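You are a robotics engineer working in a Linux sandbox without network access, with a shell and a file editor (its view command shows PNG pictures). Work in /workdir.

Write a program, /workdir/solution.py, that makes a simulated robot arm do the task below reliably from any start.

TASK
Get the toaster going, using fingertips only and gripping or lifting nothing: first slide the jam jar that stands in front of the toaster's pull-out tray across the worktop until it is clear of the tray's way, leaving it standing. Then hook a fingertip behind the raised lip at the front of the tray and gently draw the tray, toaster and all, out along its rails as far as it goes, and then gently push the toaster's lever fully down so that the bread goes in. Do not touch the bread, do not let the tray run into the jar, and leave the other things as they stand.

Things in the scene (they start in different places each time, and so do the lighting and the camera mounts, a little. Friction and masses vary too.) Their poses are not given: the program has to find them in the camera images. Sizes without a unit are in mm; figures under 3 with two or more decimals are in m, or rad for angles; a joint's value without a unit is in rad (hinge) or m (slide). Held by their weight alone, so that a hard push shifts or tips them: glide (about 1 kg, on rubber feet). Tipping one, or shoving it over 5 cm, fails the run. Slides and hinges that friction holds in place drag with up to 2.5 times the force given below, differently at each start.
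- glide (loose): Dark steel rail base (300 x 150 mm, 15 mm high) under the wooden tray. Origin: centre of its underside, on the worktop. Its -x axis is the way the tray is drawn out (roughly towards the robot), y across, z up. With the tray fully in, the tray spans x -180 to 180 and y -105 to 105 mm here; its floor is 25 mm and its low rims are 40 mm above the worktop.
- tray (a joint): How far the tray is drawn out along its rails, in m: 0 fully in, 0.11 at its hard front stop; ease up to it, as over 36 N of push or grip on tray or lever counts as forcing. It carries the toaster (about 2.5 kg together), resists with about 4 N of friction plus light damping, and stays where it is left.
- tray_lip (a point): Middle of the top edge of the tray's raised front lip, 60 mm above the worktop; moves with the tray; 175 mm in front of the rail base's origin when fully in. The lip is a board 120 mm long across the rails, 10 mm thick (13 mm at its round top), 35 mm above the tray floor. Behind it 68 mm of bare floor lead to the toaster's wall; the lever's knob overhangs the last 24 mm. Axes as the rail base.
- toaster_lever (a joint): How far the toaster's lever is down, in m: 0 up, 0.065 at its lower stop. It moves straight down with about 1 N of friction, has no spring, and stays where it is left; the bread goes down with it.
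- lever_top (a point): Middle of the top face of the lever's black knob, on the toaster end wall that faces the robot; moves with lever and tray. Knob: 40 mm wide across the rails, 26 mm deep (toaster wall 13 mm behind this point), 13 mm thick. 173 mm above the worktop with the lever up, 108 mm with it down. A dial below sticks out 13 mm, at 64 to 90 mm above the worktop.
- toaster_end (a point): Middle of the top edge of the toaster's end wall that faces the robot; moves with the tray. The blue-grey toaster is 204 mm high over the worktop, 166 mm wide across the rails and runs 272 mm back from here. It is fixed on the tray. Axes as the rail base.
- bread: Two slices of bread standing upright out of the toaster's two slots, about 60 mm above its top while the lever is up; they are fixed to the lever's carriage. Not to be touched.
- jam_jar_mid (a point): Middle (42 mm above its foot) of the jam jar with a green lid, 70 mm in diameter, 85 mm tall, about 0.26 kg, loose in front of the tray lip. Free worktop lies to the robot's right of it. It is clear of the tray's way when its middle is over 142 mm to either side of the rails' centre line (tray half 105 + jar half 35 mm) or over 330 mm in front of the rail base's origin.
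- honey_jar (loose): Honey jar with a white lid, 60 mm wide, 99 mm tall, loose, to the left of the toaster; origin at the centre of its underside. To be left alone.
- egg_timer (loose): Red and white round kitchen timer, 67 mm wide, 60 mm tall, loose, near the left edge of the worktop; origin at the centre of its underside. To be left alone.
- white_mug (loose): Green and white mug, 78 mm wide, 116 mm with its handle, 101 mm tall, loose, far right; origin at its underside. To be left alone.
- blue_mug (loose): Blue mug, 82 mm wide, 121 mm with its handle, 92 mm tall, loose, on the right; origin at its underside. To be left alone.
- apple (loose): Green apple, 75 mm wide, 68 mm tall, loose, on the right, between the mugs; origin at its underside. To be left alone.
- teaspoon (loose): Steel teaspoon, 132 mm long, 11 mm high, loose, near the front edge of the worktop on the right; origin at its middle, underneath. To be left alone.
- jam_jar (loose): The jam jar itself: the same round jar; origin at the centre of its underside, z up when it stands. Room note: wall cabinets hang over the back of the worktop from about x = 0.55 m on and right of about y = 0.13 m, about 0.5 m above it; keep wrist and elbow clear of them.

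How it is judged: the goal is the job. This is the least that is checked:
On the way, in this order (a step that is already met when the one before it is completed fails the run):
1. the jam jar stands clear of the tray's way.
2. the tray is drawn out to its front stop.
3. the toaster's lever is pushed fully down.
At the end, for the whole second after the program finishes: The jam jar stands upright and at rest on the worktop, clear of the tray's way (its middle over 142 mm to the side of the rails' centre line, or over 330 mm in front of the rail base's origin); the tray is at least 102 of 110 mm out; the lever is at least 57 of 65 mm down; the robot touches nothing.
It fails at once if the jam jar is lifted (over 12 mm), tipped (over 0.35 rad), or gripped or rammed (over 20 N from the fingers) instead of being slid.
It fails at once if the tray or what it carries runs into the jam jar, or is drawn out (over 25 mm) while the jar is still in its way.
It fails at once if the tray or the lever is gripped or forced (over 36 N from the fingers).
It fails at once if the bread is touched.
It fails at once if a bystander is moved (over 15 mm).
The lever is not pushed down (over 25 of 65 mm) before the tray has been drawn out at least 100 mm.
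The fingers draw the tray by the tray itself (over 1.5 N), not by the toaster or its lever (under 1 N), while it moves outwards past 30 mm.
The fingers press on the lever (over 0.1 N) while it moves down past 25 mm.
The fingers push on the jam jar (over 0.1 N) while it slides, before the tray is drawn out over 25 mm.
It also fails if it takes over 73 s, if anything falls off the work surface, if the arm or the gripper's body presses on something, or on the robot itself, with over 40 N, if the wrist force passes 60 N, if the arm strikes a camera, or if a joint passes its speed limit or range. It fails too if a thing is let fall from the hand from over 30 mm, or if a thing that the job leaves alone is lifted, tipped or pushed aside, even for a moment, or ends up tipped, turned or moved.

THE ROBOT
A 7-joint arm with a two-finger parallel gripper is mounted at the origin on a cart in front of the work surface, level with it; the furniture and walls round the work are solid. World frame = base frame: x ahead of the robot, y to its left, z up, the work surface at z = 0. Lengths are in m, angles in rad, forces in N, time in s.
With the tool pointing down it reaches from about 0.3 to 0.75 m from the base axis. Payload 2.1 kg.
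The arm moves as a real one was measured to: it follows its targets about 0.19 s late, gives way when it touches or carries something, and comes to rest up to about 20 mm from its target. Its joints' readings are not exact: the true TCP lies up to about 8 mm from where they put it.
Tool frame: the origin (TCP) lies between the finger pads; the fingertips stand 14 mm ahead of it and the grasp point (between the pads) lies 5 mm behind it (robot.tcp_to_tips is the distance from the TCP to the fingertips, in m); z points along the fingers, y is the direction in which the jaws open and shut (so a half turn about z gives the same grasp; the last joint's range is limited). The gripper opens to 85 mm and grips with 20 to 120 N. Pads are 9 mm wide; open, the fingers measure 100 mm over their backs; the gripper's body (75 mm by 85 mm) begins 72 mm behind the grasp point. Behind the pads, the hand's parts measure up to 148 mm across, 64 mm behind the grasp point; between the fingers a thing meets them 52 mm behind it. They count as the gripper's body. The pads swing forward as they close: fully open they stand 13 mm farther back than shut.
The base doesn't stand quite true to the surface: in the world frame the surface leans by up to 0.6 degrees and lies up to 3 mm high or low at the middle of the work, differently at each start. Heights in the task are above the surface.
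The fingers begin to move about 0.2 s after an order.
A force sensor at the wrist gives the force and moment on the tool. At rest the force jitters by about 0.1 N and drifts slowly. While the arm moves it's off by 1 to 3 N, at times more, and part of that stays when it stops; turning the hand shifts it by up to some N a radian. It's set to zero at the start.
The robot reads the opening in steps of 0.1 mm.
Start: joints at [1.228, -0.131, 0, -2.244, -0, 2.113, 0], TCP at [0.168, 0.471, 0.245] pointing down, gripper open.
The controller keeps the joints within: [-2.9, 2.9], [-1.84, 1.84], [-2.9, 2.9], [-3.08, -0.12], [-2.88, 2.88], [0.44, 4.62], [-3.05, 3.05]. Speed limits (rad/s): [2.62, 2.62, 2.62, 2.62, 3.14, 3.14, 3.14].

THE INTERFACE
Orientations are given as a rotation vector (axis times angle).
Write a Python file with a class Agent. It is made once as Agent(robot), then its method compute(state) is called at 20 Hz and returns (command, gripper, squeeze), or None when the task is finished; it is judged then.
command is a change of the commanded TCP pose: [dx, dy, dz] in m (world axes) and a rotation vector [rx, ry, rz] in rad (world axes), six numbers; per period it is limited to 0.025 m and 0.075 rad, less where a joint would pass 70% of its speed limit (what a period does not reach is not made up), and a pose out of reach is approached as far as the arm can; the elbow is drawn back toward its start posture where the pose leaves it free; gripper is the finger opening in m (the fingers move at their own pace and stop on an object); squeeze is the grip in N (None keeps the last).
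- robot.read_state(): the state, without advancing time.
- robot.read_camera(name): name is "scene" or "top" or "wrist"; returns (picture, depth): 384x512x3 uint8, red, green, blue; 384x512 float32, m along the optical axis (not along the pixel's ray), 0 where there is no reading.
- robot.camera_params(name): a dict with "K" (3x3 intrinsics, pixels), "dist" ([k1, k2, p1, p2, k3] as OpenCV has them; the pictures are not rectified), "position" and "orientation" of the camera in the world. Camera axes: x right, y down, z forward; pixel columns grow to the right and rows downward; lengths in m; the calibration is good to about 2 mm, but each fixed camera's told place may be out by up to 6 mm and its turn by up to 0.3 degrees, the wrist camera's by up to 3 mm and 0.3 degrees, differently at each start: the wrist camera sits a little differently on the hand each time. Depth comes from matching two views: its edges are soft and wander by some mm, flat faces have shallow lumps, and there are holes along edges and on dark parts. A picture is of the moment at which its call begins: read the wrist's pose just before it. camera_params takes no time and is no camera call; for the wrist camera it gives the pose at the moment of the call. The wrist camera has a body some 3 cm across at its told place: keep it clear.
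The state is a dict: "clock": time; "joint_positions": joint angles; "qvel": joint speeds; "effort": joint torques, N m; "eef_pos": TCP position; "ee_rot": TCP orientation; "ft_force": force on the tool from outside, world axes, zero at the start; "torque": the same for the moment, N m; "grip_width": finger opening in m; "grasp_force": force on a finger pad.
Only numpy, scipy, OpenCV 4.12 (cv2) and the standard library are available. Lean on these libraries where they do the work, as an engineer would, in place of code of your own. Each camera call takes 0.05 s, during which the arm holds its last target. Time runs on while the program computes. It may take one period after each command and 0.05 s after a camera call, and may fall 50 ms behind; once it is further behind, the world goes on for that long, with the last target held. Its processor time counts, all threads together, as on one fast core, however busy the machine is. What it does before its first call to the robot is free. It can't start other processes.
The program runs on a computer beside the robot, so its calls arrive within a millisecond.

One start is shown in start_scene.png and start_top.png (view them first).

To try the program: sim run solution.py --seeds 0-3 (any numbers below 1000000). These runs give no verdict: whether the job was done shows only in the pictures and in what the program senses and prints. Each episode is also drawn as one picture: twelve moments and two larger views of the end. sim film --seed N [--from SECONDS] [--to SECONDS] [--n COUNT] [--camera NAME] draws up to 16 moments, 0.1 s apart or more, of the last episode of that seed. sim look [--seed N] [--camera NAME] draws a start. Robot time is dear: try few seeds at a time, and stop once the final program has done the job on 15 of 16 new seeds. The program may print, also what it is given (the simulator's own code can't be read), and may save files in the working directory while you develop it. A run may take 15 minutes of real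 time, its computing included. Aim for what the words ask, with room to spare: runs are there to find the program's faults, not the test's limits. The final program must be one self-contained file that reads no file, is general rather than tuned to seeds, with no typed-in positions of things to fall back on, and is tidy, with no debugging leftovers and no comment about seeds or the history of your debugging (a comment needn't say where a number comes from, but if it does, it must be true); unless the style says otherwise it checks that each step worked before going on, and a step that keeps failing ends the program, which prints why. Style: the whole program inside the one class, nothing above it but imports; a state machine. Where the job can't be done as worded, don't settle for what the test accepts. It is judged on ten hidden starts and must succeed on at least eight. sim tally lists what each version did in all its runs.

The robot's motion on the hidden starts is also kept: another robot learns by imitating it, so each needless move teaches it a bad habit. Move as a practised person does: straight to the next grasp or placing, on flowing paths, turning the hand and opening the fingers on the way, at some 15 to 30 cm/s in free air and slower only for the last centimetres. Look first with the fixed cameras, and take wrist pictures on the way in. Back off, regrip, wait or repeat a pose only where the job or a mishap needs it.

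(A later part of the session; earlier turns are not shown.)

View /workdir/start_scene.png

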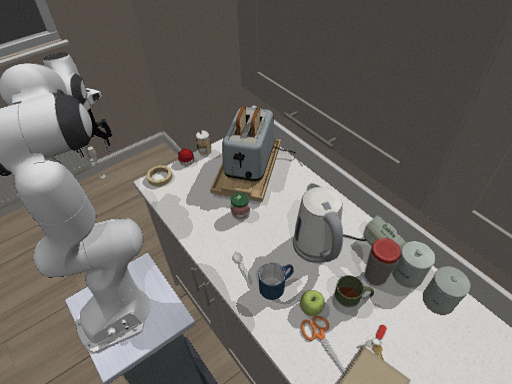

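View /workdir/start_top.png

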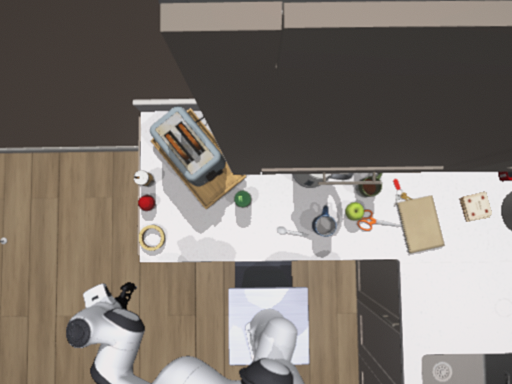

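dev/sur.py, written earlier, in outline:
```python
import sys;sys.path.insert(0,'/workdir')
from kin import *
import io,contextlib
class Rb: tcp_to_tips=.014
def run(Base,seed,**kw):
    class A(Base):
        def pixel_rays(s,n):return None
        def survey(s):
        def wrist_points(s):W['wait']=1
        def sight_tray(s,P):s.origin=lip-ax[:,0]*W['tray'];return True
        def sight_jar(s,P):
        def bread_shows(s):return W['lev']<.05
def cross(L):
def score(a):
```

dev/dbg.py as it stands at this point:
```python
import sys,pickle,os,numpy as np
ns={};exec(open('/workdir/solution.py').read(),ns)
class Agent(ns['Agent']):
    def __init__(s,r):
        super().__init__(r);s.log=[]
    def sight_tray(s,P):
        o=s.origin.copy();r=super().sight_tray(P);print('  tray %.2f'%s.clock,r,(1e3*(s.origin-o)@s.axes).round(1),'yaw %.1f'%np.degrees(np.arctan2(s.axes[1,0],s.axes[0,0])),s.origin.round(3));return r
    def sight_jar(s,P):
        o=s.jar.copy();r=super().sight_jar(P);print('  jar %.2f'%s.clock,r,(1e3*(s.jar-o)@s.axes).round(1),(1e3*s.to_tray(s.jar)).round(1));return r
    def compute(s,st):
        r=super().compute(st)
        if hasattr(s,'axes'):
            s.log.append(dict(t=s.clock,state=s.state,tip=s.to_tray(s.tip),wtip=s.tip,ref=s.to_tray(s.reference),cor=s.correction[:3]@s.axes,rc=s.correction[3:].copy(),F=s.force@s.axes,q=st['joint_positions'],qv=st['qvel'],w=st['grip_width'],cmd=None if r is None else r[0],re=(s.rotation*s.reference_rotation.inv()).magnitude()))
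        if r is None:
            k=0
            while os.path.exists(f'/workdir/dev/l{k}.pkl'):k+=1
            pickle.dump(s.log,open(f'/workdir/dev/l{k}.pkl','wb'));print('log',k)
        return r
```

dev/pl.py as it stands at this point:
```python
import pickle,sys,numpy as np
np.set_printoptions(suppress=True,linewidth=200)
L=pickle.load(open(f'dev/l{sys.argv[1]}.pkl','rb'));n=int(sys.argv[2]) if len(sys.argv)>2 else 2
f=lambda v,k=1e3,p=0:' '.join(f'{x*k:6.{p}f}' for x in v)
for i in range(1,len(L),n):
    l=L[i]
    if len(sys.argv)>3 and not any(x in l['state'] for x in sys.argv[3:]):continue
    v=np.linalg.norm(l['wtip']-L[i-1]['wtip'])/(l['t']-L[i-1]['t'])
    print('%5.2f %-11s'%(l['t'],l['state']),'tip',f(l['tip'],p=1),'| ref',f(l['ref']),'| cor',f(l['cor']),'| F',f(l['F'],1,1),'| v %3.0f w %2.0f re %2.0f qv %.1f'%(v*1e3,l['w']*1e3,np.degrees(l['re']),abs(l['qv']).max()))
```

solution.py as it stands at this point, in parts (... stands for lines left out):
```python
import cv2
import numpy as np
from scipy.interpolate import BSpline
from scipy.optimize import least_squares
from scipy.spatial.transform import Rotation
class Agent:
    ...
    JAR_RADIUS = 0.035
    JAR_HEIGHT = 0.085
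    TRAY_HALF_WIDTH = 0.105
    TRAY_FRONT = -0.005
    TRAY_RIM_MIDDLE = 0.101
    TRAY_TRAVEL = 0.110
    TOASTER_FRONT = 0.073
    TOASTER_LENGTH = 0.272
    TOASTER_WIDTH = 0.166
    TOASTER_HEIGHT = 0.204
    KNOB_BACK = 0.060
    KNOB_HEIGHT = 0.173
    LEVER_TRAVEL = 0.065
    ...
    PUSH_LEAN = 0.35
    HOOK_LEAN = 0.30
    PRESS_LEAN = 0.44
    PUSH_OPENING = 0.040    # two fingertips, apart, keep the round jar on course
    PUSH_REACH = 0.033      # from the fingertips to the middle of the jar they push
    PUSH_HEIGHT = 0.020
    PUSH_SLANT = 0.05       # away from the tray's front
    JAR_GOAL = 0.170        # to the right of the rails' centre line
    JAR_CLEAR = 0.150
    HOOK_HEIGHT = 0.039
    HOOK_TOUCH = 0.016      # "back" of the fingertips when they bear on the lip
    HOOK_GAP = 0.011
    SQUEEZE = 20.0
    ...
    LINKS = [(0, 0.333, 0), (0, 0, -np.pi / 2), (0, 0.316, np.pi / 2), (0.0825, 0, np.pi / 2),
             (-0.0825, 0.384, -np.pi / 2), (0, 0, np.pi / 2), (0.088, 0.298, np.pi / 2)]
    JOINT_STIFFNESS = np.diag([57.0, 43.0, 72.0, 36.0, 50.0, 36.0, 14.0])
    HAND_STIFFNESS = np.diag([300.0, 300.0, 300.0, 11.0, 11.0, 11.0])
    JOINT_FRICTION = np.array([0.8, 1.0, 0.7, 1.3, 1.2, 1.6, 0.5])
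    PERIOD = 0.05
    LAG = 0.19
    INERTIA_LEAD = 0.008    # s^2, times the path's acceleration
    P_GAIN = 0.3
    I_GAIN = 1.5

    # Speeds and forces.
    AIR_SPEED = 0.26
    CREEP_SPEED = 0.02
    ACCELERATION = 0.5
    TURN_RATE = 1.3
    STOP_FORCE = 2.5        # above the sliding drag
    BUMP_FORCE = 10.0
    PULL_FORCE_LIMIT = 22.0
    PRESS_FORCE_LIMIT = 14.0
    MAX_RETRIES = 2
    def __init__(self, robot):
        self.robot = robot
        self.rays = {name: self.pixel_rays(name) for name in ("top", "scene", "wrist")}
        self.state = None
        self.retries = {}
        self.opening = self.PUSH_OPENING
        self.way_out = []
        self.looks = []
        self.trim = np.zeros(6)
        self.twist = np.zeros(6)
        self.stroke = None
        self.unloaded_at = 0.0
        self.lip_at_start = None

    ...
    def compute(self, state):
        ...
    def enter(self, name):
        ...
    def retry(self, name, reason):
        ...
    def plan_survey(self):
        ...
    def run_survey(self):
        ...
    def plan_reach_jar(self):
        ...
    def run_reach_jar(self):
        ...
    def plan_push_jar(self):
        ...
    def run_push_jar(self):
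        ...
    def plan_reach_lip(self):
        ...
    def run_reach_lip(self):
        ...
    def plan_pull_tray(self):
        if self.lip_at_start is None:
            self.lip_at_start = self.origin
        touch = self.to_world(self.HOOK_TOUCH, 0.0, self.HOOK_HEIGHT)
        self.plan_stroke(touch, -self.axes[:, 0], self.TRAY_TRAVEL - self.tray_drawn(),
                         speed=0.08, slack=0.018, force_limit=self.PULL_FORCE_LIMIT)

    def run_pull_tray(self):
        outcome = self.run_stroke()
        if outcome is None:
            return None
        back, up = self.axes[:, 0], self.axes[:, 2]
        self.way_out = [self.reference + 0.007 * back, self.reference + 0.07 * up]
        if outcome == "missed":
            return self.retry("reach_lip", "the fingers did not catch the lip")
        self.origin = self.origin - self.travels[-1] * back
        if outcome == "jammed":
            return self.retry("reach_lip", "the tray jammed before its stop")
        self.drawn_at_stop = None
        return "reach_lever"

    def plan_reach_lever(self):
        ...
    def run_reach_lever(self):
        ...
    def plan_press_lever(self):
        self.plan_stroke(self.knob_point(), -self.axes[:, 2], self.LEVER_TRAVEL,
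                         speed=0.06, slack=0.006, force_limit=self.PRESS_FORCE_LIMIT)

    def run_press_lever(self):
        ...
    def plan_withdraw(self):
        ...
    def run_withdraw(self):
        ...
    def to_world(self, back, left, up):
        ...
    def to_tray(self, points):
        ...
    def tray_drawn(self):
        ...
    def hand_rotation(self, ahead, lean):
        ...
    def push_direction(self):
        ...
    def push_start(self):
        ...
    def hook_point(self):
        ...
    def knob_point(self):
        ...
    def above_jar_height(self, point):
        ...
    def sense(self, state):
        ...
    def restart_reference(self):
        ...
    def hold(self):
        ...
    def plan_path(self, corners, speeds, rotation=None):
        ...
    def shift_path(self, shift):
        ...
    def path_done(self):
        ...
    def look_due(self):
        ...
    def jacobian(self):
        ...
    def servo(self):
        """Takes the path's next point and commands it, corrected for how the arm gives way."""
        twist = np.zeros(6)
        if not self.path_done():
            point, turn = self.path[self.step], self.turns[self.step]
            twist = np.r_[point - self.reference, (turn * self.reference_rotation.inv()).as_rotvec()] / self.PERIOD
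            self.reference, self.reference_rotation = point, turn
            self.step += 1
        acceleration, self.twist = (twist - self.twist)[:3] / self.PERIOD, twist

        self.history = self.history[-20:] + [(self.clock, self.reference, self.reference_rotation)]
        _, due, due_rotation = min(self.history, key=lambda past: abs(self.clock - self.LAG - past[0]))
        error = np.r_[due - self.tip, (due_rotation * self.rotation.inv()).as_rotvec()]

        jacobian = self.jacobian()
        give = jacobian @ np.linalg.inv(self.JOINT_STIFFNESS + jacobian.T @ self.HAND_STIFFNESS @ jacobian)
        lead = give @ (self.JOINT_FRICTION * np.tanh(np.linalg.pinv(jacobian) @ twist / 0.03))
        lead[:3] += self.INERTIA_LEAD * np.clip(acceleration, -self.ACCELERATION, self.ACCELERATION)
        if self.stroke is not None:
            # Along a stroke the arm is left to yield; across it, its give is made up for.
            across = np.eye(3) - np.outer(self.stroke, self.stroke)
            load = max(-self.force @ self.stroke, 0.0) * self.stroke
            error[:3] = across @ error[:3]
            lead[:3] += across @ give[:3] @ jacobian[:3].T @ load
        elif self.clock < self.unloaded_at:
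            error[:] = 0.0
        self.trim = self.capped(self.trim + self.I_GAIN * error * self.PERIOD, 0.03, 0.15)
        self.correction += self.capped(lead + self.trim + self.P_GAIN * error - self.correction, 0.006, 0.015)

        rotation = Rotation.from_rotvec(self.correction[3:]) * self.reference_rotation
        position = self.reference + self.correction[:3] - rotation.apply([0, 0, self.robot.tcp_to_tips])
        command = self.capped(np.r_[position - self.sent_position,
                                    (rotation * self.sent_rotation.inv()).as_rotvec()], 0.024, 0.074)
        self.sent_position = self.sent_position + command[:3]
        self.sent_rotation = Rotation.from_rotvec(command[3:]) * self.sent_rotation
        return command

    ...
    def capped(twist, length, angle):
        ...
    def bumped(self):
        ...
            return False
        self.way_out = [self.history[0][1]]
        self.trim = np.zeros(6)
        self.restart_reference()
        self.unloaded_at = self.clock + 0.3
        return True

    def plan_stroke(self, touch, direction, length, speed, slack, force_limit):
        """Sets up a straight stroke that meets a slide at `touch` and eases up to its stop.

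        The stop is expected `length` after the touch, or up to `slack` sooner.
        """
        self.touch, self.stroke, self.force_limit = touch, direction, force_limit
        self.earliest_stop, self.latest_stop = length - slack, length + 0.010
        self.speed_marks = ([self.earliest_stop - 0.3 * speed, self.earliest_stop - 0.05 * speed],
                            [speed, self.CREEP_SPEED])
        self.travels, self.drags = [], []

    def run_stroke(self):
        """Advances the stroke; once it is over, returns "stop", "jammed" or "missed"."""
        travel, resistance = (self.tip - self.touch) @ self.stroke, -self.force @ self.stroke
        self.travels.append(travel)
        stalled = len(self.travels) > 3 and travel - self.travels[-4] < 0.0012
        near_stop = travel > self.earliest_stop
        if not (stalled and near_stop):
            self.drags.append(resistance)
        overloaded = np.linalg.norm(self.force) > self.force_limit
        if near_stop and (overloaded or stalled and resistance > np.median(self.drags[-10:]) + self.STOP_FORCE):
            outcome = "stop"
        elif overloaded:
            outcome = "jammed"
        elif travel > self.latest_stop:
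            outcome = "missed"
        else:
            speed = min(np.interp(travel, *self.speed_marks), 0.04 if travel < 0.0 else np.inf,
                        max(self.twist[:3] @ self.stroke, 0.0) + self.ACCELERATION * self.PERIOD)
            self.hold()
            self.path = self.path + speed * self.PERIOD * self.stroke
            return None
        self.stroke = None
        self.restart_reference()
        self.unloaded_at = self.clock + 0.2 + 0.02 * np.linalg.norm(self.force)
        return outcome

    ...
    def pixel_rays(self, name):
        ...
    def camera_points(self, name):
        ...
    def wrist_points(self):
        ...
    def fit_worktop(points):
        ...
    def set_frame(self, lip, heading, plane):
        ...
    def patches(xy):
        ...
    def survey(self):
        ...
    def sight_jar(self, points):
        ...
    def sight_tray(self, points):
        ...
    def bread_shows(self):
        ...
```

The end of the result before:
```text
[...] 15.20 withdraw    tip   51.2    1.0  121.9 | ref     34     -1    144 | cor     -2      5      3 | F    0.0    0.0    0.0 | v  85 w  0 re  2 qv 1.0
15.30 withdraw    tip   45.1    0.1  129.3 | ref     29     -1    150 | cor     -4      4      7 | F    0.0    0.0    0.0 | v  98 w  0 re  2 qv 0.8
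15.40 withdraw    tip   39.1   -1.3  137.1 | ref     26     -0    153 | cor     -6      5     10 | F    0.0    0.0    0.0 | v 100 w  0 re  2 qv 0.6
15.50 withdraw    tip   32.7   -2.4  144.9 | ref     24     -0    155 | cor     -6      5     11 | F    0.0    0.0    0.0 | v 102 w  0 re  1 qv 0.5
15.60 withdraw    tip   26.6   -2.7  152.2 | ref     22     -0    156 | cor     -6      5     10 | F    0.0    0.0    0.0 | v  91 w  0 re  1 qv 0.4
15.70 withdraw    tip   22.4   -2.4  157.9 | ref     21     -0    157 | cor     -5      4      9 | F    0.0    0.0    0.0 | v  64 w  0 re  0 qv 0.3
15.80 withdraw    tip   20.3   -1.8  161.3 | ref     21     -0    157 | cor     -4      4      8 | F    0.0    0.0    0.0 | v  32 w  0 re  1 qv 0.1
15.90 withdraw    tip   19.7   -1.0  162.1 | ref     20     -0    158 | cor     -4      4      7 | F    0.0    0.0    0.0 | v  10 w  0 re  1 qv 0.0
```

```bash
cd /workdir; python3 - <<'E'
s=open('solution.py').read()
def rep(a,b):
    global s
    assert s.count(a)==1,a
    s=s.replace(a,b)
rep('INERTIA_LEAD = 0.008','INERTIA_LEAD = 0.010');rep('P_GAIN = 0.3','P_GAIN = 0.4');rep('I_GAIN = 1.5','I_GAIN = 1.2')
rep('    CREEP_SPEED = 0.02\n','')
rep('[(self.clock, self.reference, self.reference_rotation)]','[(self.clock + self.PERIOD, self.reference, self.reference_rotation)]')
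rep('speed=0.08, slack=0.018,','speed=0.08, creep=0.02, slack=0.016,')
rep('speed=0.06, slack=0.006,','speed=0.06, creep=0.012, slack=0.005,')
rep('length, speed, slack, force_limit','length, speed, creep, slack, force_limit')
rep('''        self.speed_marks = ([self.earliest_stop - 0.3 * speed, self.earliest_stop - 0.05 * speed],
                            [speed, self.CREEP_SPEED])
        self.travels, self.drags = [], []
''','''        self.speed_marks = ([self.earliest_stop - 0.3 * speed, self.earliest_stop - 0.05 * speed], [speed, creep])
        self.travels = []
''')
rep('''        stalled = len(self.travels) > 3 and travel - self.travels[-4] < 0.0012
        near_stop = travel > self.earliest_stop
        if not (stalled and near_stop):
            self.drags.append(resistance)
''','''        stalled = len(self.travels) > 2 and travel - self.travels[-3] < 0.0007
        near_stop = travel > self.earliest_stop
        drags = self.drags.setdefault(self.state, [0.0])
        if travel > 0.01 and not near_stop:
            drags.append(resistance)
''')
rep('np.median(self.drags[-10:])','np.median(drags[-10:])')
rep('''        self.unloaded_at = 0.0
''','''        self.drags = {}
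        self.unloaded_at = 0.0
''')
rep('[self.reference + 0.007 * back, self.reference + 0.07 * up]','[self.reference + 0.006 * back, self.reference - 0.004 * back + 0.07 * up]')
rep('        self.drawn_at_stop = None\n','')
open('solution.py','w').write(s)
E
export OMP_NUM_THREADS=1 OPENBLAS_NUM_THREADS=1; python3 -c "
import sys;sys.path.insert(0,'dev')
from sur import *
from solution import Agent
table(Agent,[{}],range(12))"; sim run dev/dbg.py --seeds 1-2; python3 dev/pl.py 1
```

```text
[ 7.3  2.6 11.   4.3  6.9  4.6  4.7  3.3 15.5 12.3  7.   0. ] {}
seed 1: ran (17.1 s, 0.05 s of it while the program computed)
  peaks (forces smoothed over 0.04 s; joint_speed as a share of its limit): {'wrist_N': 12.26, 'joint_speed': 0.57}
  printed:
      tray 2.15 True [ 6.  -0.4 -0. ] yaw 45.0 [0.525 0.125 0.004]
      jar 2.15 True [ 0.2 -6.4  4. ] [-67.5 -22.8  -0. ]
      tray 2.65 True [-1.4 -0.1  0. ] yaw 44.7 [0.524 0.124 0.003]
      jar 2.65 True [-1.9  0.5 -0.7] [-67.8 -22.6   0. ]
      jar 5.80 True [-0.   4.4 -0.7] [ -75.2 -165.6   -0. ]
      tray 6.90 True [ 0.6 -4.5 -0. ] yaw 44.9 [0.527 0.121 0.004]
    The jar stands 161 mm off the centre line.
      tray 11.30 True [-4.2 -1.6  0. ] yaw 44.9 [0.454 0.045 0.004]
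    The tray is at its stop, drawn by 106 mm.
    The lever is at its stop, 67 mm down.
      tray 15.70 True [-0.4 -0.  -0. ] yaw 44.8 [0.453 0.045 0.004]
    The bread is in; the tray is still drawn by 106 mm.
    log 1
seed 2: ran (17.1 s, 0.05 s of it while the program computed)
  peaks (forces smoothed over 0.04 s; joint_speed as a share of its limit): {'wrist_N': 11.33, 'joint_speed': 0.65}
  printed:
      tray 1.95 True [9.1 0.9 0. ] yaw 34.0 [0.511 0.175 0.003]
      jar 1.95 True [ 0.1 -5.7  2. ] [-64.9 -31.1   0. ]
      tray 2.45 True [-1.  -2.4  0. ] yaw 34.8 [0.511 0.173 0.003]
      jar 2.45 True [-1.  -1.5  0.2] [-65.3 -29.3  -0. ]
      jar 5.60 True [0.  4.6 0. ] [ -72.3 -165.4    0. ]
      tray 6.65 True [ 0.7 -1.1  0. ] yaw 34.3 [0.512 0.172 0.003]
    The jar stands 165 mm off the centre line.
      tray 11.45 True [-4.   0.3 -0. ] yaw 34.2 [0.42  0.109 0.002]
    The tray is at its stop, drawn by 112 mm.
    The lever is at its stop, 65 mm down.
      tray 15.70 True [ 0.  -0.1 -0. ] yaw 34.2 [0.42  0.109 0.002]
    The bread is in; the tray is still drawn by 112 mm.
    log 2
seed 1 drawn, picture: /workdir/pics/film_12_1.png
seed 2 drawn, picture: /workdir/pics/film_12_2.png
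2 run
 0.20 reach_jar   tip   -1.7  497.9  226.2 | ref     -2    494    225 | cor      0     -3     -1 | F   -0.1    0.0   -0.1 | v   0 w 85 re  1 qv 0.0
 0.30 reach_jar   tip   -2.0  497.6  225.7 | ref     -3    489    223 | cor      0     -9     -3 | F    0.2    0.3    0.5 | v  12 w 85 re  2 qv 0.0
 0.40 reach_jar   tip   -1.5  496.6  223.2 | ref     -5    477    220 | cor     -0    -10     -2 | F    0.4    0.5    0.7 | v  33 w 79 re  4 qv 0.2
 0.50 reach_jar   tip   -1.2  491.1  218.9 | ref     -7    461    215 | cor     -1     -8      0 | F    0.8    1.8    0.5 | v  86 w 64 re  6 qv 0.2
 0.60 reach_jar   tip   -1.7  479.7  214.4 | ref    -10    441    209 | cor     -1     -7      2 | F    0.6    0.9   -0.4 | v 133 w 50 re  9 qv 0.3
 0.70 reach_jar   tip   -2.5  464.6  210.9 | ref    -13    417    202 | cor     -2     -2      3 | F    0.3    0.2   -1.4 | v 162 w 40 re 11 qv 0.4
 0.80 reach_jar   tip   -3.7  446.2  207.3 | ref    -16    393    194 | cor     -2     -0      3 | F   -0.4    0.1    0.4 | v 196 w 40 re 13 qv 0.6
 0.90 reach_jar   tip   -6.3  425.8  202.8 | ref    -19    369    187 | cor     -3     -1      3 | F    0.6    0.7    0.4 | v 215 w 40 re 14 qv 0.7
 1.00 reach_jar   tip  -10.2  404.0  196.8 | ref    -23    345    179 | cor     -4     -1      2 | F   -0.4    0.1    1.6 | v 235 w 40 re 15 qv 0.8
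 1.10 reach_jar   tip  -14.9  380.3  189.3 | ref    -26    321    171 | cor     -4     -1      2 | F   -1.2    1.6   -0.1 | v 258 w 40 re 15 qv 0.8
 1.20 reach_jar   tip  -19.7  355.2  181.2 | ref    -29    297    163 | cor     -4     -1      3 | F   -0.2    0.3   -0.6 | v 270 w 40 re 15 qv 0.8
 1.30 reach_jar   tip  -24.2  330.1  173.1 | ref    -32    273    155 | cor     -4      0      3 | F   -0.7    0.8    2.0 | v 266 w 40 re 15 qv 0.8
 1.40 reach_jar   tip  -28.4  305.9  165.3 | ref    -36    250    146 | cor     -3      1      3 | F    0.8   -0.1   -0.6 | v 255 w 40 re 15 qv 0.8
 1.50 reach_jar   tip  -32.3  282.5  157.7 | ref    -39    226    138 | cor     -1      2     -2 | F   -0.5    0.5   -0.2 | v 248 w 40 re 15 qv 0.8
 1.60 reach_jar   tip  -36.3  259.1  150.2 | ref    -42    202    129 | cor     -0      2     -3 | F    0.5    2.7   -1.6 | v 249 w 40 re 15 qv 0.8
 1.70 reach_jar   tip  -40.5  235.5  142.6 | ref    -45    179    120 | cor      0      3     -3 | F   -1.9    0.9   -0.5 | v 253 w 40 re 15 qv 0.9
 1.80 reach_jar   tip  -44.2  211.9  134.2 | ref    -48    156    110 | cor      1      3     -4 | F   -0.4    2.4    1.5 | v 252 w 40 re 15 qv 0.9
 1.90 reach_jar   tip  -47.5  188.7  125.2 | ref    -51    133     99 | cor      1      4     -4 | F    0.2    0.9    1.5 | v 251 w 40 re 15 qv 0.9
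 2.00 reach_jar   tip  -50.7  165.8  115.7 | ref    -54    112     88 | cor      7      8      0 | F    0.1    1.0   -0.4 | v 250 w 40 re 15 qv 1.0
 2.10 reach_jar   tip  -54.9  144.2  105.1 | ref    -55     96     78 | cor     10      8      1 | F   -0.4    0.6   -0.6 | v 241 w 40 re 15 qv 1.1
 2.25 reach_jar   tip  -65.1  118.1   87.5 | ref    -62     84     66 | cor     11      5     -0 | F    1.0   -0.4   -1.0 | v 188 w 40 re 11 qv 1.0
 2.35 reach_jar   tip  -64.3  106.6   80.2 | ref    -62     77     58 | cor     10     -1     -4 | F    0.3    1.2    0.3 | v 127 w 40 re 11 qv 0.8
 2.45 reach_jar   tip  -62.7   95.8   73.7 | ref    -63     67     48 | cor      8     -9     -5 | F   -0.9    0.4    0.5 | v 128 w 40 re 10 qv 1.1
 2.55 reach_jar   tip  -62.3   84.3   65.1 | ref    -63     59     39 | cor      7     -1     -3 | F    0.3    2.1   -0.6 | v 151 w 40 re  8 qv 1.0
 2.65 reach_jar   tip  -63.2   71.5   55.3 | ref    -63     51     33 | cor      7     -3     -2 | F    0.3    0.6    0.7 | v 163 w 40 re  5 qv 0.5
 2.80 reach_jar   tip  -65.3   58.9   41.0 | ref    -64     45     27 | cor      8     -3     -2 | F   -0.5    0.8    0.4 | v 107 w 40 re  3 qv 0.3
 2.90 reach_jar   tip  -65.1   53.6   34.7 | ref    -64     39     24 | cor      8     -5     -3 | F   -0.4    1.7   -0.3 | v  77 w 40 re  1 qv 0.4
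 3.00 reach_jar   tip  -64.2   48.4   29.9 | ref    -65     33     22 | cor      7     -5     -2 | F   -0.7    1.8   -0.4 | v  71 w 40 re  1 qv 0.2
 3.10 reach_jar   tip  -64.2   42.2   25.7 | ref    -65     28     20 | cor      7     -5     -2 | F   -0.3    1.4   -0.5 | v  78 w 40 re  1 qv 0.2
 3.20 reach_jar   tip  -65.1   35.5   22.3 | ref    -66     22     20 | cor      7     -4     -2 | F    0.3    0.5   -1.0 | v  74 w 40 re  1 qv 0.1
 3.30 push_jar    tip  -66.0   29.5   20.1 | ref    -66     18     20 | cor      7     -4     -2 | F   -0.3    1.2   -0.5 | v  60 w 40 re  0 qv 0.1
 3.40 push_jar    tip  -66.4   24.7   19.2 | ref    -66     13     20 | cor      7     -4     -2 | F   -0.4    0.9   -0.0 | v  48 w 40 re  1 qv 0.1
 3.50 push_jar    tip  -66.2   20.2   19.3 | ref    -66      8     20 | cor      7     -5     -2 | F   -0.1    1.5   -0.6 | v  45 w 40 re  1 qv 0.1
 3.60 push_jar    tip  -65.9   15.5   19.7 | ref    -67      1     20 | cor      7     -6     -2 | F    0.1    1.2   -1.0 | v  48 w 40 re  1 qv 0.1
 3.70 push_jar    tip  -65.9   10.0   20.1 | ref    -67     -6     20 | cor      7     -7     -3 | F   -0.4    1.4   -1.0 | v  58 w 40 re  0 qv 0.1
 3.80 push_jar    tip  -66.2    3.7   20.2 | ref    -68    -16     20 | cor      7     -5     -3 | F    0.4    1.8   -0.2 | v  64 w 40 re  0 qv 0.2
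 3.90 push_jar    tip  -66.6   -3.7   20.1 | ref    -68    -26     20 | cor      7     -4     -3 | F   -0.6    2.6    0.0 | v  78 w 40 re  0 qv 0.2
 4.00 push_jar    tip  -67.3  -12.1   20.1 | ref    -68    -35     20 | cor      7     -4     -3 | F   -0.3    2.4   -0.6 | v  84 w 40 re  0 qv 0.2
 4.10 push_jar    tip  -67.9  -20.6   20.1 | ref    -69    -45     20 | cor      7     -5     -3 | F   -0.1    2.4   -0.4 | v  87 w 40 re  0 qv 0.2
 4.20 push_jar    tip  -68.4  -29.7   20.1 | ref    -69    -55     20 | cor      7     -5     -3 | F   -0.6    1.7   -0.1 | v  93 w 40 re  0 qv 0.3
 4.30 push_jar    tip  -69.0  -39.5   20.1 | ref    -70    -64     20 | cor      7     -5     -3 | F    0.5    1.7   -0.2 | v  99 w 40 re  0 qv 0.3
 4.40 push_jar    tip  -69.6  -49.5   20.1 | ref    -70    -74     20 | cor      7     -5     -3 | F   -0.1    2.3    0.9 | v 101 w 40 re  0 qv 0.3
 4.50 push_jar    tip  -70.1  -59.5   20.0 | ref    -71    -84     20 | cor      7     -5     -3 | F    0.2    1.9    0.7 | v  99 w 40 re  0 qv 0.3
 4.60 push_jar    tip  -70.6  -69.1   20.0 | ref    -71    -93     20 | cor      7     -5     -3 | F   -0.0    1.2    0.8 | v  95 w 40 re  0 qv 0.3
 4.70 push_jar    tip  -71.1  -78.4   20.0 | ref    -72   -103     20 | cor      7     -5     -2 | F   -0.3    1.0   -0.6 | v  93 w 40 re  0 qv 0.3
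 4.80 push_jar    tip  -71.4  -87.7   20.0 | ref    -72   -112     20 | cor      7     -4     -2 | F   -0.0    1.9    0.5 | v  93 w 40 re  0 qv 0.3
 4.90 push_jar    tip  -71.8  -97.0   20.0 | ref    -73   -120     20 | cor      7     -4     -2 | F   -0.2    2.0    0.1 | v  94 w 40 re  0 qv 0.3
 5.00 push_jar    tip  -72.4 -105.9   20.0 | ref    -73   -126     20 | cor      6     -5     -2 | F   -1.1    1.7    0.7 | v  87 w 40 re  0 qv 0.2
 5.10 push_jar    tip  -72.7 -113.7   19.9 | ref    -73   -131     20 | cor      6     -5     -2 | F    0.2    2.0    0.2 | v  76 w 40 re  0 qv 0.2
 5.20 push_jar    tip  -72.8 -120.6   19.9 | ref    -73   -135     20 | cor      5     -5     -1 | F   -0.2    2.0    0.4 | v  67 w 40 re  0 qv 0.2
 5.30 push_jar    tip  -72.9 -126.5   19.9 | ref    -74   -136     20 | cor      4     -3      1 | F   -0.5    1.5    0.4 | v  57 w 40 re  0 qv 0.1
 5.40 push_jar    tip  -73.2 -130.9   19.9 | ref    -74   -137     20 | cor      4     -5      1 | F   -0.4    1.2   -0.1 | v  38 w 40 re  0 qv 0.1
 5.50 reach_lip   tip  -73.9 -133.0   20.1 | ref    -73   -134     22 | cor      1      5      7 | F   -0.3    1.5   -0.2 | v  18 w 40 re  1 qv 0.0
 5.60 reach_lip   tip  -73.7 -133.8   20.5 | ref    -73   -128     27 | cor      1      3      8 | F   -0.7    1.8   -0.6 | v  12 w 40 re  3 qv 0.1
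 5.70 reach_lip   tip  -70.9 -132.6   20.8 | ref    -73   -120     36 | cor     -1      0      9 | F   -0.7    1.1   -0.8 | v  35 w 40 re  5 qv 0.2
 5.80 reach_lip   tip  -69.3 -129.8   23.6 | ref    -72   -112     52 | cor     -2      0      9 | F    0.0    0.9   -1.1 | v  43 w 40 re  7 qv 0.4
 5.95 reach_lip   tip  -69.5 -125.3   34.5 | ref    -72   -104     71 | cor     -2      2      8 | F   -0.9    1.8   -1.1 | v  99 w 40 re  9 qv 0.5
 6.05 reach_lip   tip  -68.0 -120.4   45.9 | ref    -71    -97     88 | cor      0      7      3 | F   -0.5   -0.5    0.3 | v 136 w 40 re 13 qv 1.1
 6.15 reach_lip   tip  -65.5 -112.9   60.3 | ref    -67    -88    101 | cor     -2      7      2 | F    0.6    0.6   -0.5 | v 170 w 27 re 14 qv 1.5
 6.25 reach_lip   tip  -63.3 -103.2   75.7 | ref    -60    -77    111 | cor     -3      7      5 | F    0.5    1.6    1.1 | v 188 w 12 re 14 qv 1.6
 6.35 reach_lip   tip  -61.4  -92.3   90.9 | ref    -51    -63    118 | cor     -3      6      5 | F   -1.4    1.4   -0.6 | v 186 w  0 re 14 qv 1.5
 6.45 reach_lip   tip  -58.1  -81.1  104.7 | ref    -38    -47    122 | cor     -4      5      3 | F   -0.3    0.1   -0.6 | v 178 w  0 re 15 qv 1.5
 6.55 reach_lip   tip  -52.3  -68.5  115.4 | ref    -27    -34    122 | cor     -4     -0     -3 | F   -0.2    1.8    1.5 | v 179 w  0 re 15 qv 1.4
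 6.65 reach_lip   tip  -43.9  -53.5  121.3 | ref    -17    -23    117 | cor     -1     -1     -5 | F   -1.4    0.4    0.8 | v 179 w  0 re 15 qv 1.6
 6.75 reach_lip   tip  -35.2  -39.5  121.3 | ref     -6    -14    108 | cor      4     -5     -3 | F   -0.3    0.1    0.8 | v 163 w  0 re 15 qv 1.5
 6.85 reach_lip   tip  -25.8  -26.9  117.9 | ref      3     -8     95 | cor      4     -8      1 | F   -0.1    1.4   -0.7 | v 160 w  0 re 15 qv 1.5
 7.00 reach_lip   tip  -11.8   -7.4  106.2 | ref      9     -1     82 | cor      5     -6      3 | F   -0.7    0.9   -0.2 | v 152 w  0 re 12 qv 1.5
 7.10 reach_lip   tip   -4.5   -3.1   98.4 | ref     14     -0     73 | cor      6     -7      1 | F   -0.4    1.5    0.3 | v 107 w  0 re 13 qv 1.4
 7.20 reach_lip   tip    2.4    0.0   90.9 | ref     17     -1     66 | cor      5     -5     -0 | F   -0.5    1.7   -0.5 | v 108 w  0 re 12 qv 1.8
 7.30 reach_lip   tip    8.5    1.4   82.1 | ref     20     -1     60 | cor      5     -2     -1 | F   -1.4   -0.2   -0.7 | v 109 w  0 re 10 qv 1.6
 7.40 reach_lip   tip   12.4    0.3   72.1 | ref     22     -0     54 | cor      7     -6     -1 | F   -0.9   -0.1   -0.2 | v 107 w  0 re  8 qv 1.0
 7.50 reach_lip   tip   15.8   -2.1   63.2 | ref     24     -0     49 | cor      7     -6     -1 | F   -0.5   -0.4    0.9 | v  96 w  0 re  5 qv 0.8
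 7.60 reach_lip   tip   18.8   -3.0   55.2 | ref     25     -0     45 | cor      8     -3     -1 | F   -0.2   -0.1   -0.6 | v  82 w  0 re  3 qv 0.6
 7.70 reach_lip   tip   21.1   -1.8   48.5 | ref     26     -0     41 | cor      7     -3      1 | F   -0.7   -0.4   -0.0 | v  69 w  0 re  1 qv 0.3
 7.80 reach_lip   tip   23.3    0.3   43.8 | ref     27     -0     40 | cor      6     -3      0 | F   -0.5    0.2    0.7 | v  52 w  0 re  1 qv 0.1
 7.90 pull_tray   tip   25.0    2.2   41.0 | ref     27      0     39 | cor      3     -2      5 | F   -0.1    0.2   -0.2 | v  32 w  0 re  0 qv 0.0
 8.00 pull_tray   tip   25.4    2.8   39.8 | ref     24      0     39 | cor     -6     -2      6 | F   -0.0    0.1    0.1 | v  11 w  0 re  0 qv 0.0
 8.10 pull_tray   tip   25.2    2.5   39.8 | ref     20     -0     39 | cor     -3     -2      5 | F    0.3    0.3    0.2 | v   6 w  0 re  0 qv 0.2
 8.20 pull_tray   tip   24.0    1.1   39.5 | ref     16     -0     39 | cor     -3     -2      5 | F    0.5    0.5   -0.2 | v  25 w  0 re  0 qv 0.2
 8.30 pull_tray   tip   21.1   -0.5   38.3 | ref     12     -0     39 | cor     -3     -1      6 | F   -0.3    0.7    0.5 | v  38 w  0 re  0 qv 0.1
 8.40 pull_tray   tip   20.5   -0.4   38.3 | ref      8     -0     39 | cor     -3     -1      4 | F    2.9   -0.7   -1.1 | v   7 w  0 re  0 qv 0.0
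 8.50 pull_tray   tip   20.4   -0.5   38.4 | ref      4     -0     39 | cor     -3     -2      3 | F    5.2   -0.5   -1.9 | v   1 w  0 re  0 qv 0.1
 8.60 pull_tray   tip   20.4   -0.5   38.3 | ref     -0     -0     39 | cor     -3     -2      2 | F    6.3    0.4   -1.0 | v   1 w  0 re  1 qv 0.1
 8.70 pull_tray   tip   19.7   -0.6   38.3 | ref     -4     -0     39 | cor     -3     -2      2 | F    6.6    0.3   -0.6 | v  10 w  0 re  1 qv 0.1
 8.80 pull_tray   tip   17.7   -0.6   38.3 | ref     -8     -0     39 | cor     -3     -2      2 | F    6.8    0.7   -0.2 | v  23 w  0 re  1 qv 0.1
 8.90 pull_tray   tip   14.6   -0.6   38.3 | ref    -13     -0     39 | cor     -8     -2      2 | F    6.3    0.9   -0.5 | v  33 w  0 re  1 qv 0.1
 9.00 pull_tray   tip   10.8   -0.6   38.3 | ref    -21     -0     39 | cor     -3     -2      1 | F    7.3    0.5   -0.8 | v  40 w  0 re  1 qv 0.1
 9.10 pull_tray   tip    5.4   -0.6   38.3 | ref    -29     -0     39 | cor     -3     -2      2 | F    6.6    0.4    0.0 | v  59 w  0 re  1 qv 0.2
 9.20 pull_tray   tip   -0.9   -0.6   38.3 | ref    -37     -0     39 | cor     -3     -2      1 | F    7.6    0.6    0.9 | v  64 w  0 re  1 qv 0.2
 9.30 pull_tray   tip   -7.8   -0.6   38.3 | ref    -45     -0     39 | cor     -3     -2      1 | F    8.1    1.1   -0.2 | v  71 w  0 re  1 qv 0.2
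 9.40 pull_tray   tip  -15.3   -0.6   38.3 | ref    -53     -0     39 | cor     -3     -1      2 | F    7.1    1.6   -0.4 | v  76 w  0 re  0 qv 0.3
 9.50 pull_tray   tip  -23.1   -0.7   38.4 | ref    -61     -0     39 | cor     -3     -1      2 | F    7.2    1.1   -0.7 | v  80 w  0 re  0 qv 0.3
 9.60 pull_tray   tip  -31.4   -0.7   38.4 | ref    -69     -0     39 | cor     -3     -0      2 | F    7.4    2.0    0.4 | v  83 w -0 re  0 qv 0.3
 9.70 pull_tray   tip  -39.6   -0.7   38.4 | ref    -77     -0     39 | cor     -3      0      3 | F    7.4    0.9    0.5 | v  82 w -0 re  0 qv 0.3
 9.80 pull_tray   tip  -47.8   -0.7   38.5 | ref    -85     -0     39 | cor     -4      1      4 | F    6.5    0.9    0.7 | v  81 w  0 re  0 qv 0.3
 9.90 pull_tray   tip  -55.8   -0.7   38.5 | ref    -93     -0     39 | cor     -3      1      4 | F    6.7    1.3   -0.9 | v  80 w  0 re  0 qv 0.3
10.00 pull_tray   tip  -63.8   -0.7   38.6 | ref    -99     -0     39 | cor     -1      1      3 | F    7.6    0.7   -1.1 | v  80 w  0 re  0 qv 0.2
10.10 pull_tray   tip  -71.5   -0.7   38.6 | ref   -102     -0     39 | cor     -1      1      3 | F    7.3    0.2   -0.9 | v  75 w  0 re  0 qv 0.2
10.20 pull_tray   tip  -78.0   -0.8   38.6 | ref   -104     -0     39 | cor     -3      1      3 | F    6.7    1.0    0.3 | v  62 w -0 re  0 qv 0.2
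10.30 pull_tray   tip  -83.1   -0.8   38.6 | ref   -106     -0     39 | cor     -3      1      3 | F    6.7   -0.0   -0.9 | v  47 w  0 re  0 qv 0.1
10.40 pull_tray   tip  -85.0   -0.8   38.8 | ref   -108     -0     39 | cor     -3      0      0 | F   10.5    0.1   -4.0 | v  13 w  0 re  0 qv 0.1
10.50 reach_lever tip   16.0   -0.8   38.7 | ref     17     -1     39 | cor    -21      1      1 | F   12.0    0.3   -2.6 | v   2 w  0 re  0 qv 0.1
10.60 reach_lever tip   15.8   -0.8   38.7 | ref     19     -1     43 | cor    -11      2      7 | F   12.0    0.4   -1.7 | v   1 w  0 re  0 qv 0.0
10.70 reach_lever tip   16.1   -0.6   38.8 | ref     19     -1     52 | cor     -5      4     14 | F    7.0   -0.8   -3.1 | v   5 w  0 re  0 qv 0.2
10.80 reach_lever tip   15.9   -0.3   40.3 | ref     18     -1     66 | cor     -5      3     14 | F    1.1    0.6   -1.5 | v  23 w  0 re  2 qv 0.6
10.90 reach_lever tip   15.8   -0.8   47.2 | ref     16     -1     84 | cor     -5      3     14 | F    0.4    0.5   -0.4 | v  87 w  0 re  3 qv 0.4
11.00 reach_lever tip   16.9   -2.6   60.3 | ref     14     -1    105 | cor     -3      4      9 | F   -0.7   -0.5   -0.4 | v 147 w  0 re  3 qv 0.4
11.10 reach_lever tip   18.4   -5.3   78.2 | ref     12     -1    126 | cor     -5      6      7 | F   -0.4    0.0    0.1 | v 193 w  0 re  3 qv 0.5
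11.20 reach_lever tip   19.3   -6.9   97.7 | ref     11     -0    147 | cor     -6      7      7 | F   -0.2    0.4    0.5 | v 194 w  0 re  2 qv 0.6
11.30 reach_lever tip   21.6   -4.0  116.8 | ref     14      1    167 | cor     -6      5      4 | F    0.1    1.1   -0.1 | v 197 w  0 re  2 qv 0.6
11.45 reach_lever tip   18.7   -0.6  147.4 | ref     16      1    183 | cor      2      3      6 | F   -0.6   -0.5    0.0 | v 202 w  0 re  2 qv 0.6
11.55 reach_lever tip   17.7    0.4  164.6 | ref     20      0    195 | cor      3      5      7 | F   -1.1   -0.1    1.3 | v 164 w  0 re  2 qv 0.4
11.65 reach_lever tip   17.8    0.8  178.7 | ref     26      0    201 | cor      6      5      2 | F   -1.5   -0.5    0.3 | v 136 w  0 re  2 qv 0.3
11.75 reach_lever tip   20.9    1.7  190.9 | ref     35      0    203 | cor      8     -2     -3 | F   -0.8   -0.2    0.6 | v 121 w  0 re  2 qv 0.2
11.85 reach_lever tip   26.0    2.3  198.1 | ref     43      0    202 | cor      4     -2      0 | F   -1.0    0.0    1.6 | v  78 w  0 re  1 qv 0.2
11.95 reach_lever tip   31.6    3.8  200.2 | ref     50      0    200 | cor      5     -4      1 | F   -0.1   -0.4    0.6 | v  57 w  0 re  1 qv 0.2
12.05 reach_lever tip   36.9    4.6  200.9 | ref     54      0    197 | cor      6     -4      1 | F   -0.0   -0.3   -0.0 | v  55 w  0 re  1 qv 0.2
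12.15 reach_lever tip   42.7    4.5  200.9 | ref     58      0    193 | cor      6     -4      0 | F   -0.1    0.1   -0.3 | v  60 w  0 re  1 qv 0.2
12.25 reach_lever tip   48.5    4.0  199.3 | ref     59      0    189 | cor      3     -3     -1 | F    0.0    0.6    0.4 | v  60 w  0 re  1 qv 0.2
12.35 reach_lever tip   52.7    3.5  195.3 | ref     60      0    185 | cor      2     -3     -1 | F    0.2   -0.5   -0.2 | v  59 w  0 re  0 qv 0.2
12.45 press_lever tip   54.7    3.5  189.6 | ref     60      0    183 | cor      2     -3      5 | F   -0.0    0.2    0.4 | v  60 w  0 re  0 qv 0.2
12.55 press_lever tip   55.8    3.4  184.4 | ref     60      0    180 | cor      3     -4     -4 | F    0.3   -0.1    0.5 | v  50 w  0 re  1 qv 0.1
12.65 press_lever tip   55.7    3.6  181.2 | ref     60      0    176 | cor      4     -4     -1 | F   -0.1    0.5    0.5 | v  24 w  0 re  1 qv 0.1
12.75 press_lever tip   57.3    2.3  179.1 | ref     60      0    172 | cor      4     -4     -1 | F   -1.0    0.3    0.7 | v  32 w  0 re  0 qv 0.1
12.85 press_lever tip   58.3    1.6  175.9 | ref     60      0    168 | cor      4     -4     -1 | F    0.1    0.1   -0.1 | v  35 w  0 re  0 qv 0.1
12.95 press_lever tip   58.7    1.4  172.4 | ref     60      0    162 | cor      2     -3     -1 | F   -1.2    0.6    1.9 | v  34 w -0 re  0 qv 0.1
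13.05 press_lever tip   59.2    1.2  169.2 | ref     60      0    156 | cor      2     -3     -1 | F   -1.6    0.9    2.1 | v  34 w -0 re  0 qv 0.2
13.15 press_lever tip   59.3    1.2  165.0 | ref     60      0    150 | cor      2     -4     -1 | F   -1.3    1.2    2.1 | v  44 w -0 re  0 qv 0.1
13.25 press_lever tip   59.3    1.2  160.2 | ref     60      0    144 | cor      2     -4     -1 | F   -0.6    0.9    1.9 | v  49 w -0 re  0 qv 0.2
13.35 press_lever tip   59.3    1.2  154.8 | ref     60      0    138 | cor      3     -5     -1 | F   -1.4    0.3    1.4 | v  56 w -0 re  0 qv 0.2
13.45 press_lever tip   59.4    1.2  149.0 | ref     60      0    132 | cor      3     -5     -0 | F   -2.3    0.6    1.9 | v  58 w -0 re  0 qv 0.2
13.55 press_lever tip   59.6    1.2  143.0 | ref     60      0    126 | cor      3     -5     -0 | F   -1.4    1.0    1.9 | v  61 w -0 re  0 qv 0.2
13.65 press_lever tip   59.5    1.2  136.9 | ref     60      0    120 | cor      5     -6      0 | F   -1.0    0.3    1.0 | v  62 w -0 re  0 qv 0.2
13.75 press_lever tip   59.5    1.3  130.8 | ref     60      0    114 | cor      5     -7      2 | F   -0.6   -0.0    1.6 | v  60 w -0 re  0 qv 0.3
13.85 press_lever tip   59.4    1.4  124.9 | ref     60      0    110 | cor      6     -7      2 | F    0.1    0.3    0.4 | v  58 w -0 re  0 qv 0.3
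13.95 press_lever tip   59.4    1.4  119.8 | ref     60      0    108 | cor      5     -7      2 | F   -0.9    0.9    1.0 | v  48 w -0 re  0 qv 0.2
14.05 press_lever tip   59.4    1.4  115.7 | ref     60      0    107 | cor      4     -6      1 | F   -0.8   -0.1    1.8 | v  40 w -0 re  0 qv 0.1
14.15 press_lever tip   59.3    1.4  112.8 | ref     60      0    106 | cor      4     -6      1 | F    0.2   -0.0    1.5 | v  25 w -0 re  0 qv 0.1
14.25 press_lever tip   59.3    1.5  110.9 | ref     60      0    104 | cor      4     -6      1 | F   -0.4    0.0    1.9 | v  17 w -0 re  0 qv 0.1
14.35 press_lever tip   59.3    1.4  109.5 | ref     60      0    103 | cor      5     -7      1 | F   -0.5    0.4    1.4 | v  13 w -0 re  0 qv 0.1
14.45 press_lever tip   59.3    1.4  108.5 | ref     60      0    102 | cor      3     -6      1 | F   -1.8    1.6    3.5 | v   9 w -0 re  0 qv 0.1
14.55 withdraw    tip   59.5    1.3  108.5 | ref     58      1    111 | cor     -1     -3      6 | F   -3.7    2.1    4.4 | v   1 w -0 re  0 qv 0.1
14.65 withdraw    tip   59.4    1.1  108.5 | ref     55      1    117 | cor     -5     -1     12 | F   -2.6    2.9    3.9 | v   3 w -0 re  0 qv 0.0
14.75 withdraw    tip   58.5    0.9  109.5 | ref     49      1    126 | cor     -6     -1     11 | F    0.3    0.2   -1.1 | v  21 w  0 re  0 qv 0.5
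14.85 withdraw    tip   55.9   -1.1  114.0 | ref     40      1    137 | cor     -3     -0      7 | F    0.4    0.6    0.1 | v  68 w  0 re  1 qv 0.4
14.95 withdraw    tip   52.3   -4.6  122.4 | ref     33      1    145 | cor     -0      2      4 | F   -0.6   -0.1   -0.8 | v 106 w  0 re  1 qv 0.4
15.05 withdraw    tip   47.6   -7.2  131.9 | ref     28      0    150 | cor     -2      4      5 | F   -0.1   -0.2    0.2 | v 106 w  0 re  0 qv 0.3
15.15 withdraw    tip   42.2   -6.4  139.4 | ref     25      0    153 | cor     -4      5      7 | F   -0.9   -0.5   -0.2 | v  91 w  0 re  0 qv 0.3
15.25 withdraw    tip   36.4   -3.6  145.6 | ref     23      0    155 | cor     -5      4      8 | F   -0.2    0.3   -0.7 | v  89 w  0 re  0 qv 0.3
15.35 withdraw    tip   30.9   -1.3  151.4 | ref     22      0    156 | cor     -4      3      7 | F   -0.3   -0.5   -0.0 | v  80 w  0 re  0 qv 0.3
15.45 withdraw    tip   26.9   -0.6  156.4 | ref     21      0    157 | cor     -3      2      6 | F   -0.7    0.3    0.3 | v  59 w  0 re  0 qv 0.2
15.55 withdraw    tip   24.6   -0.9  159.5 | ref     21      0    157 | cor     -3      2      5 | F   -0.6    0.4   -0.0 | v  32 w  0 re  0 qv 0.1
15.65 withdraw    tip   23.4   -1.2  160.1 | ref     20      0    158 | cor     -3      2      5 | F   -0.6    0.3   -0.4 | v  12 w  0 re  1 qv 0.0
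```

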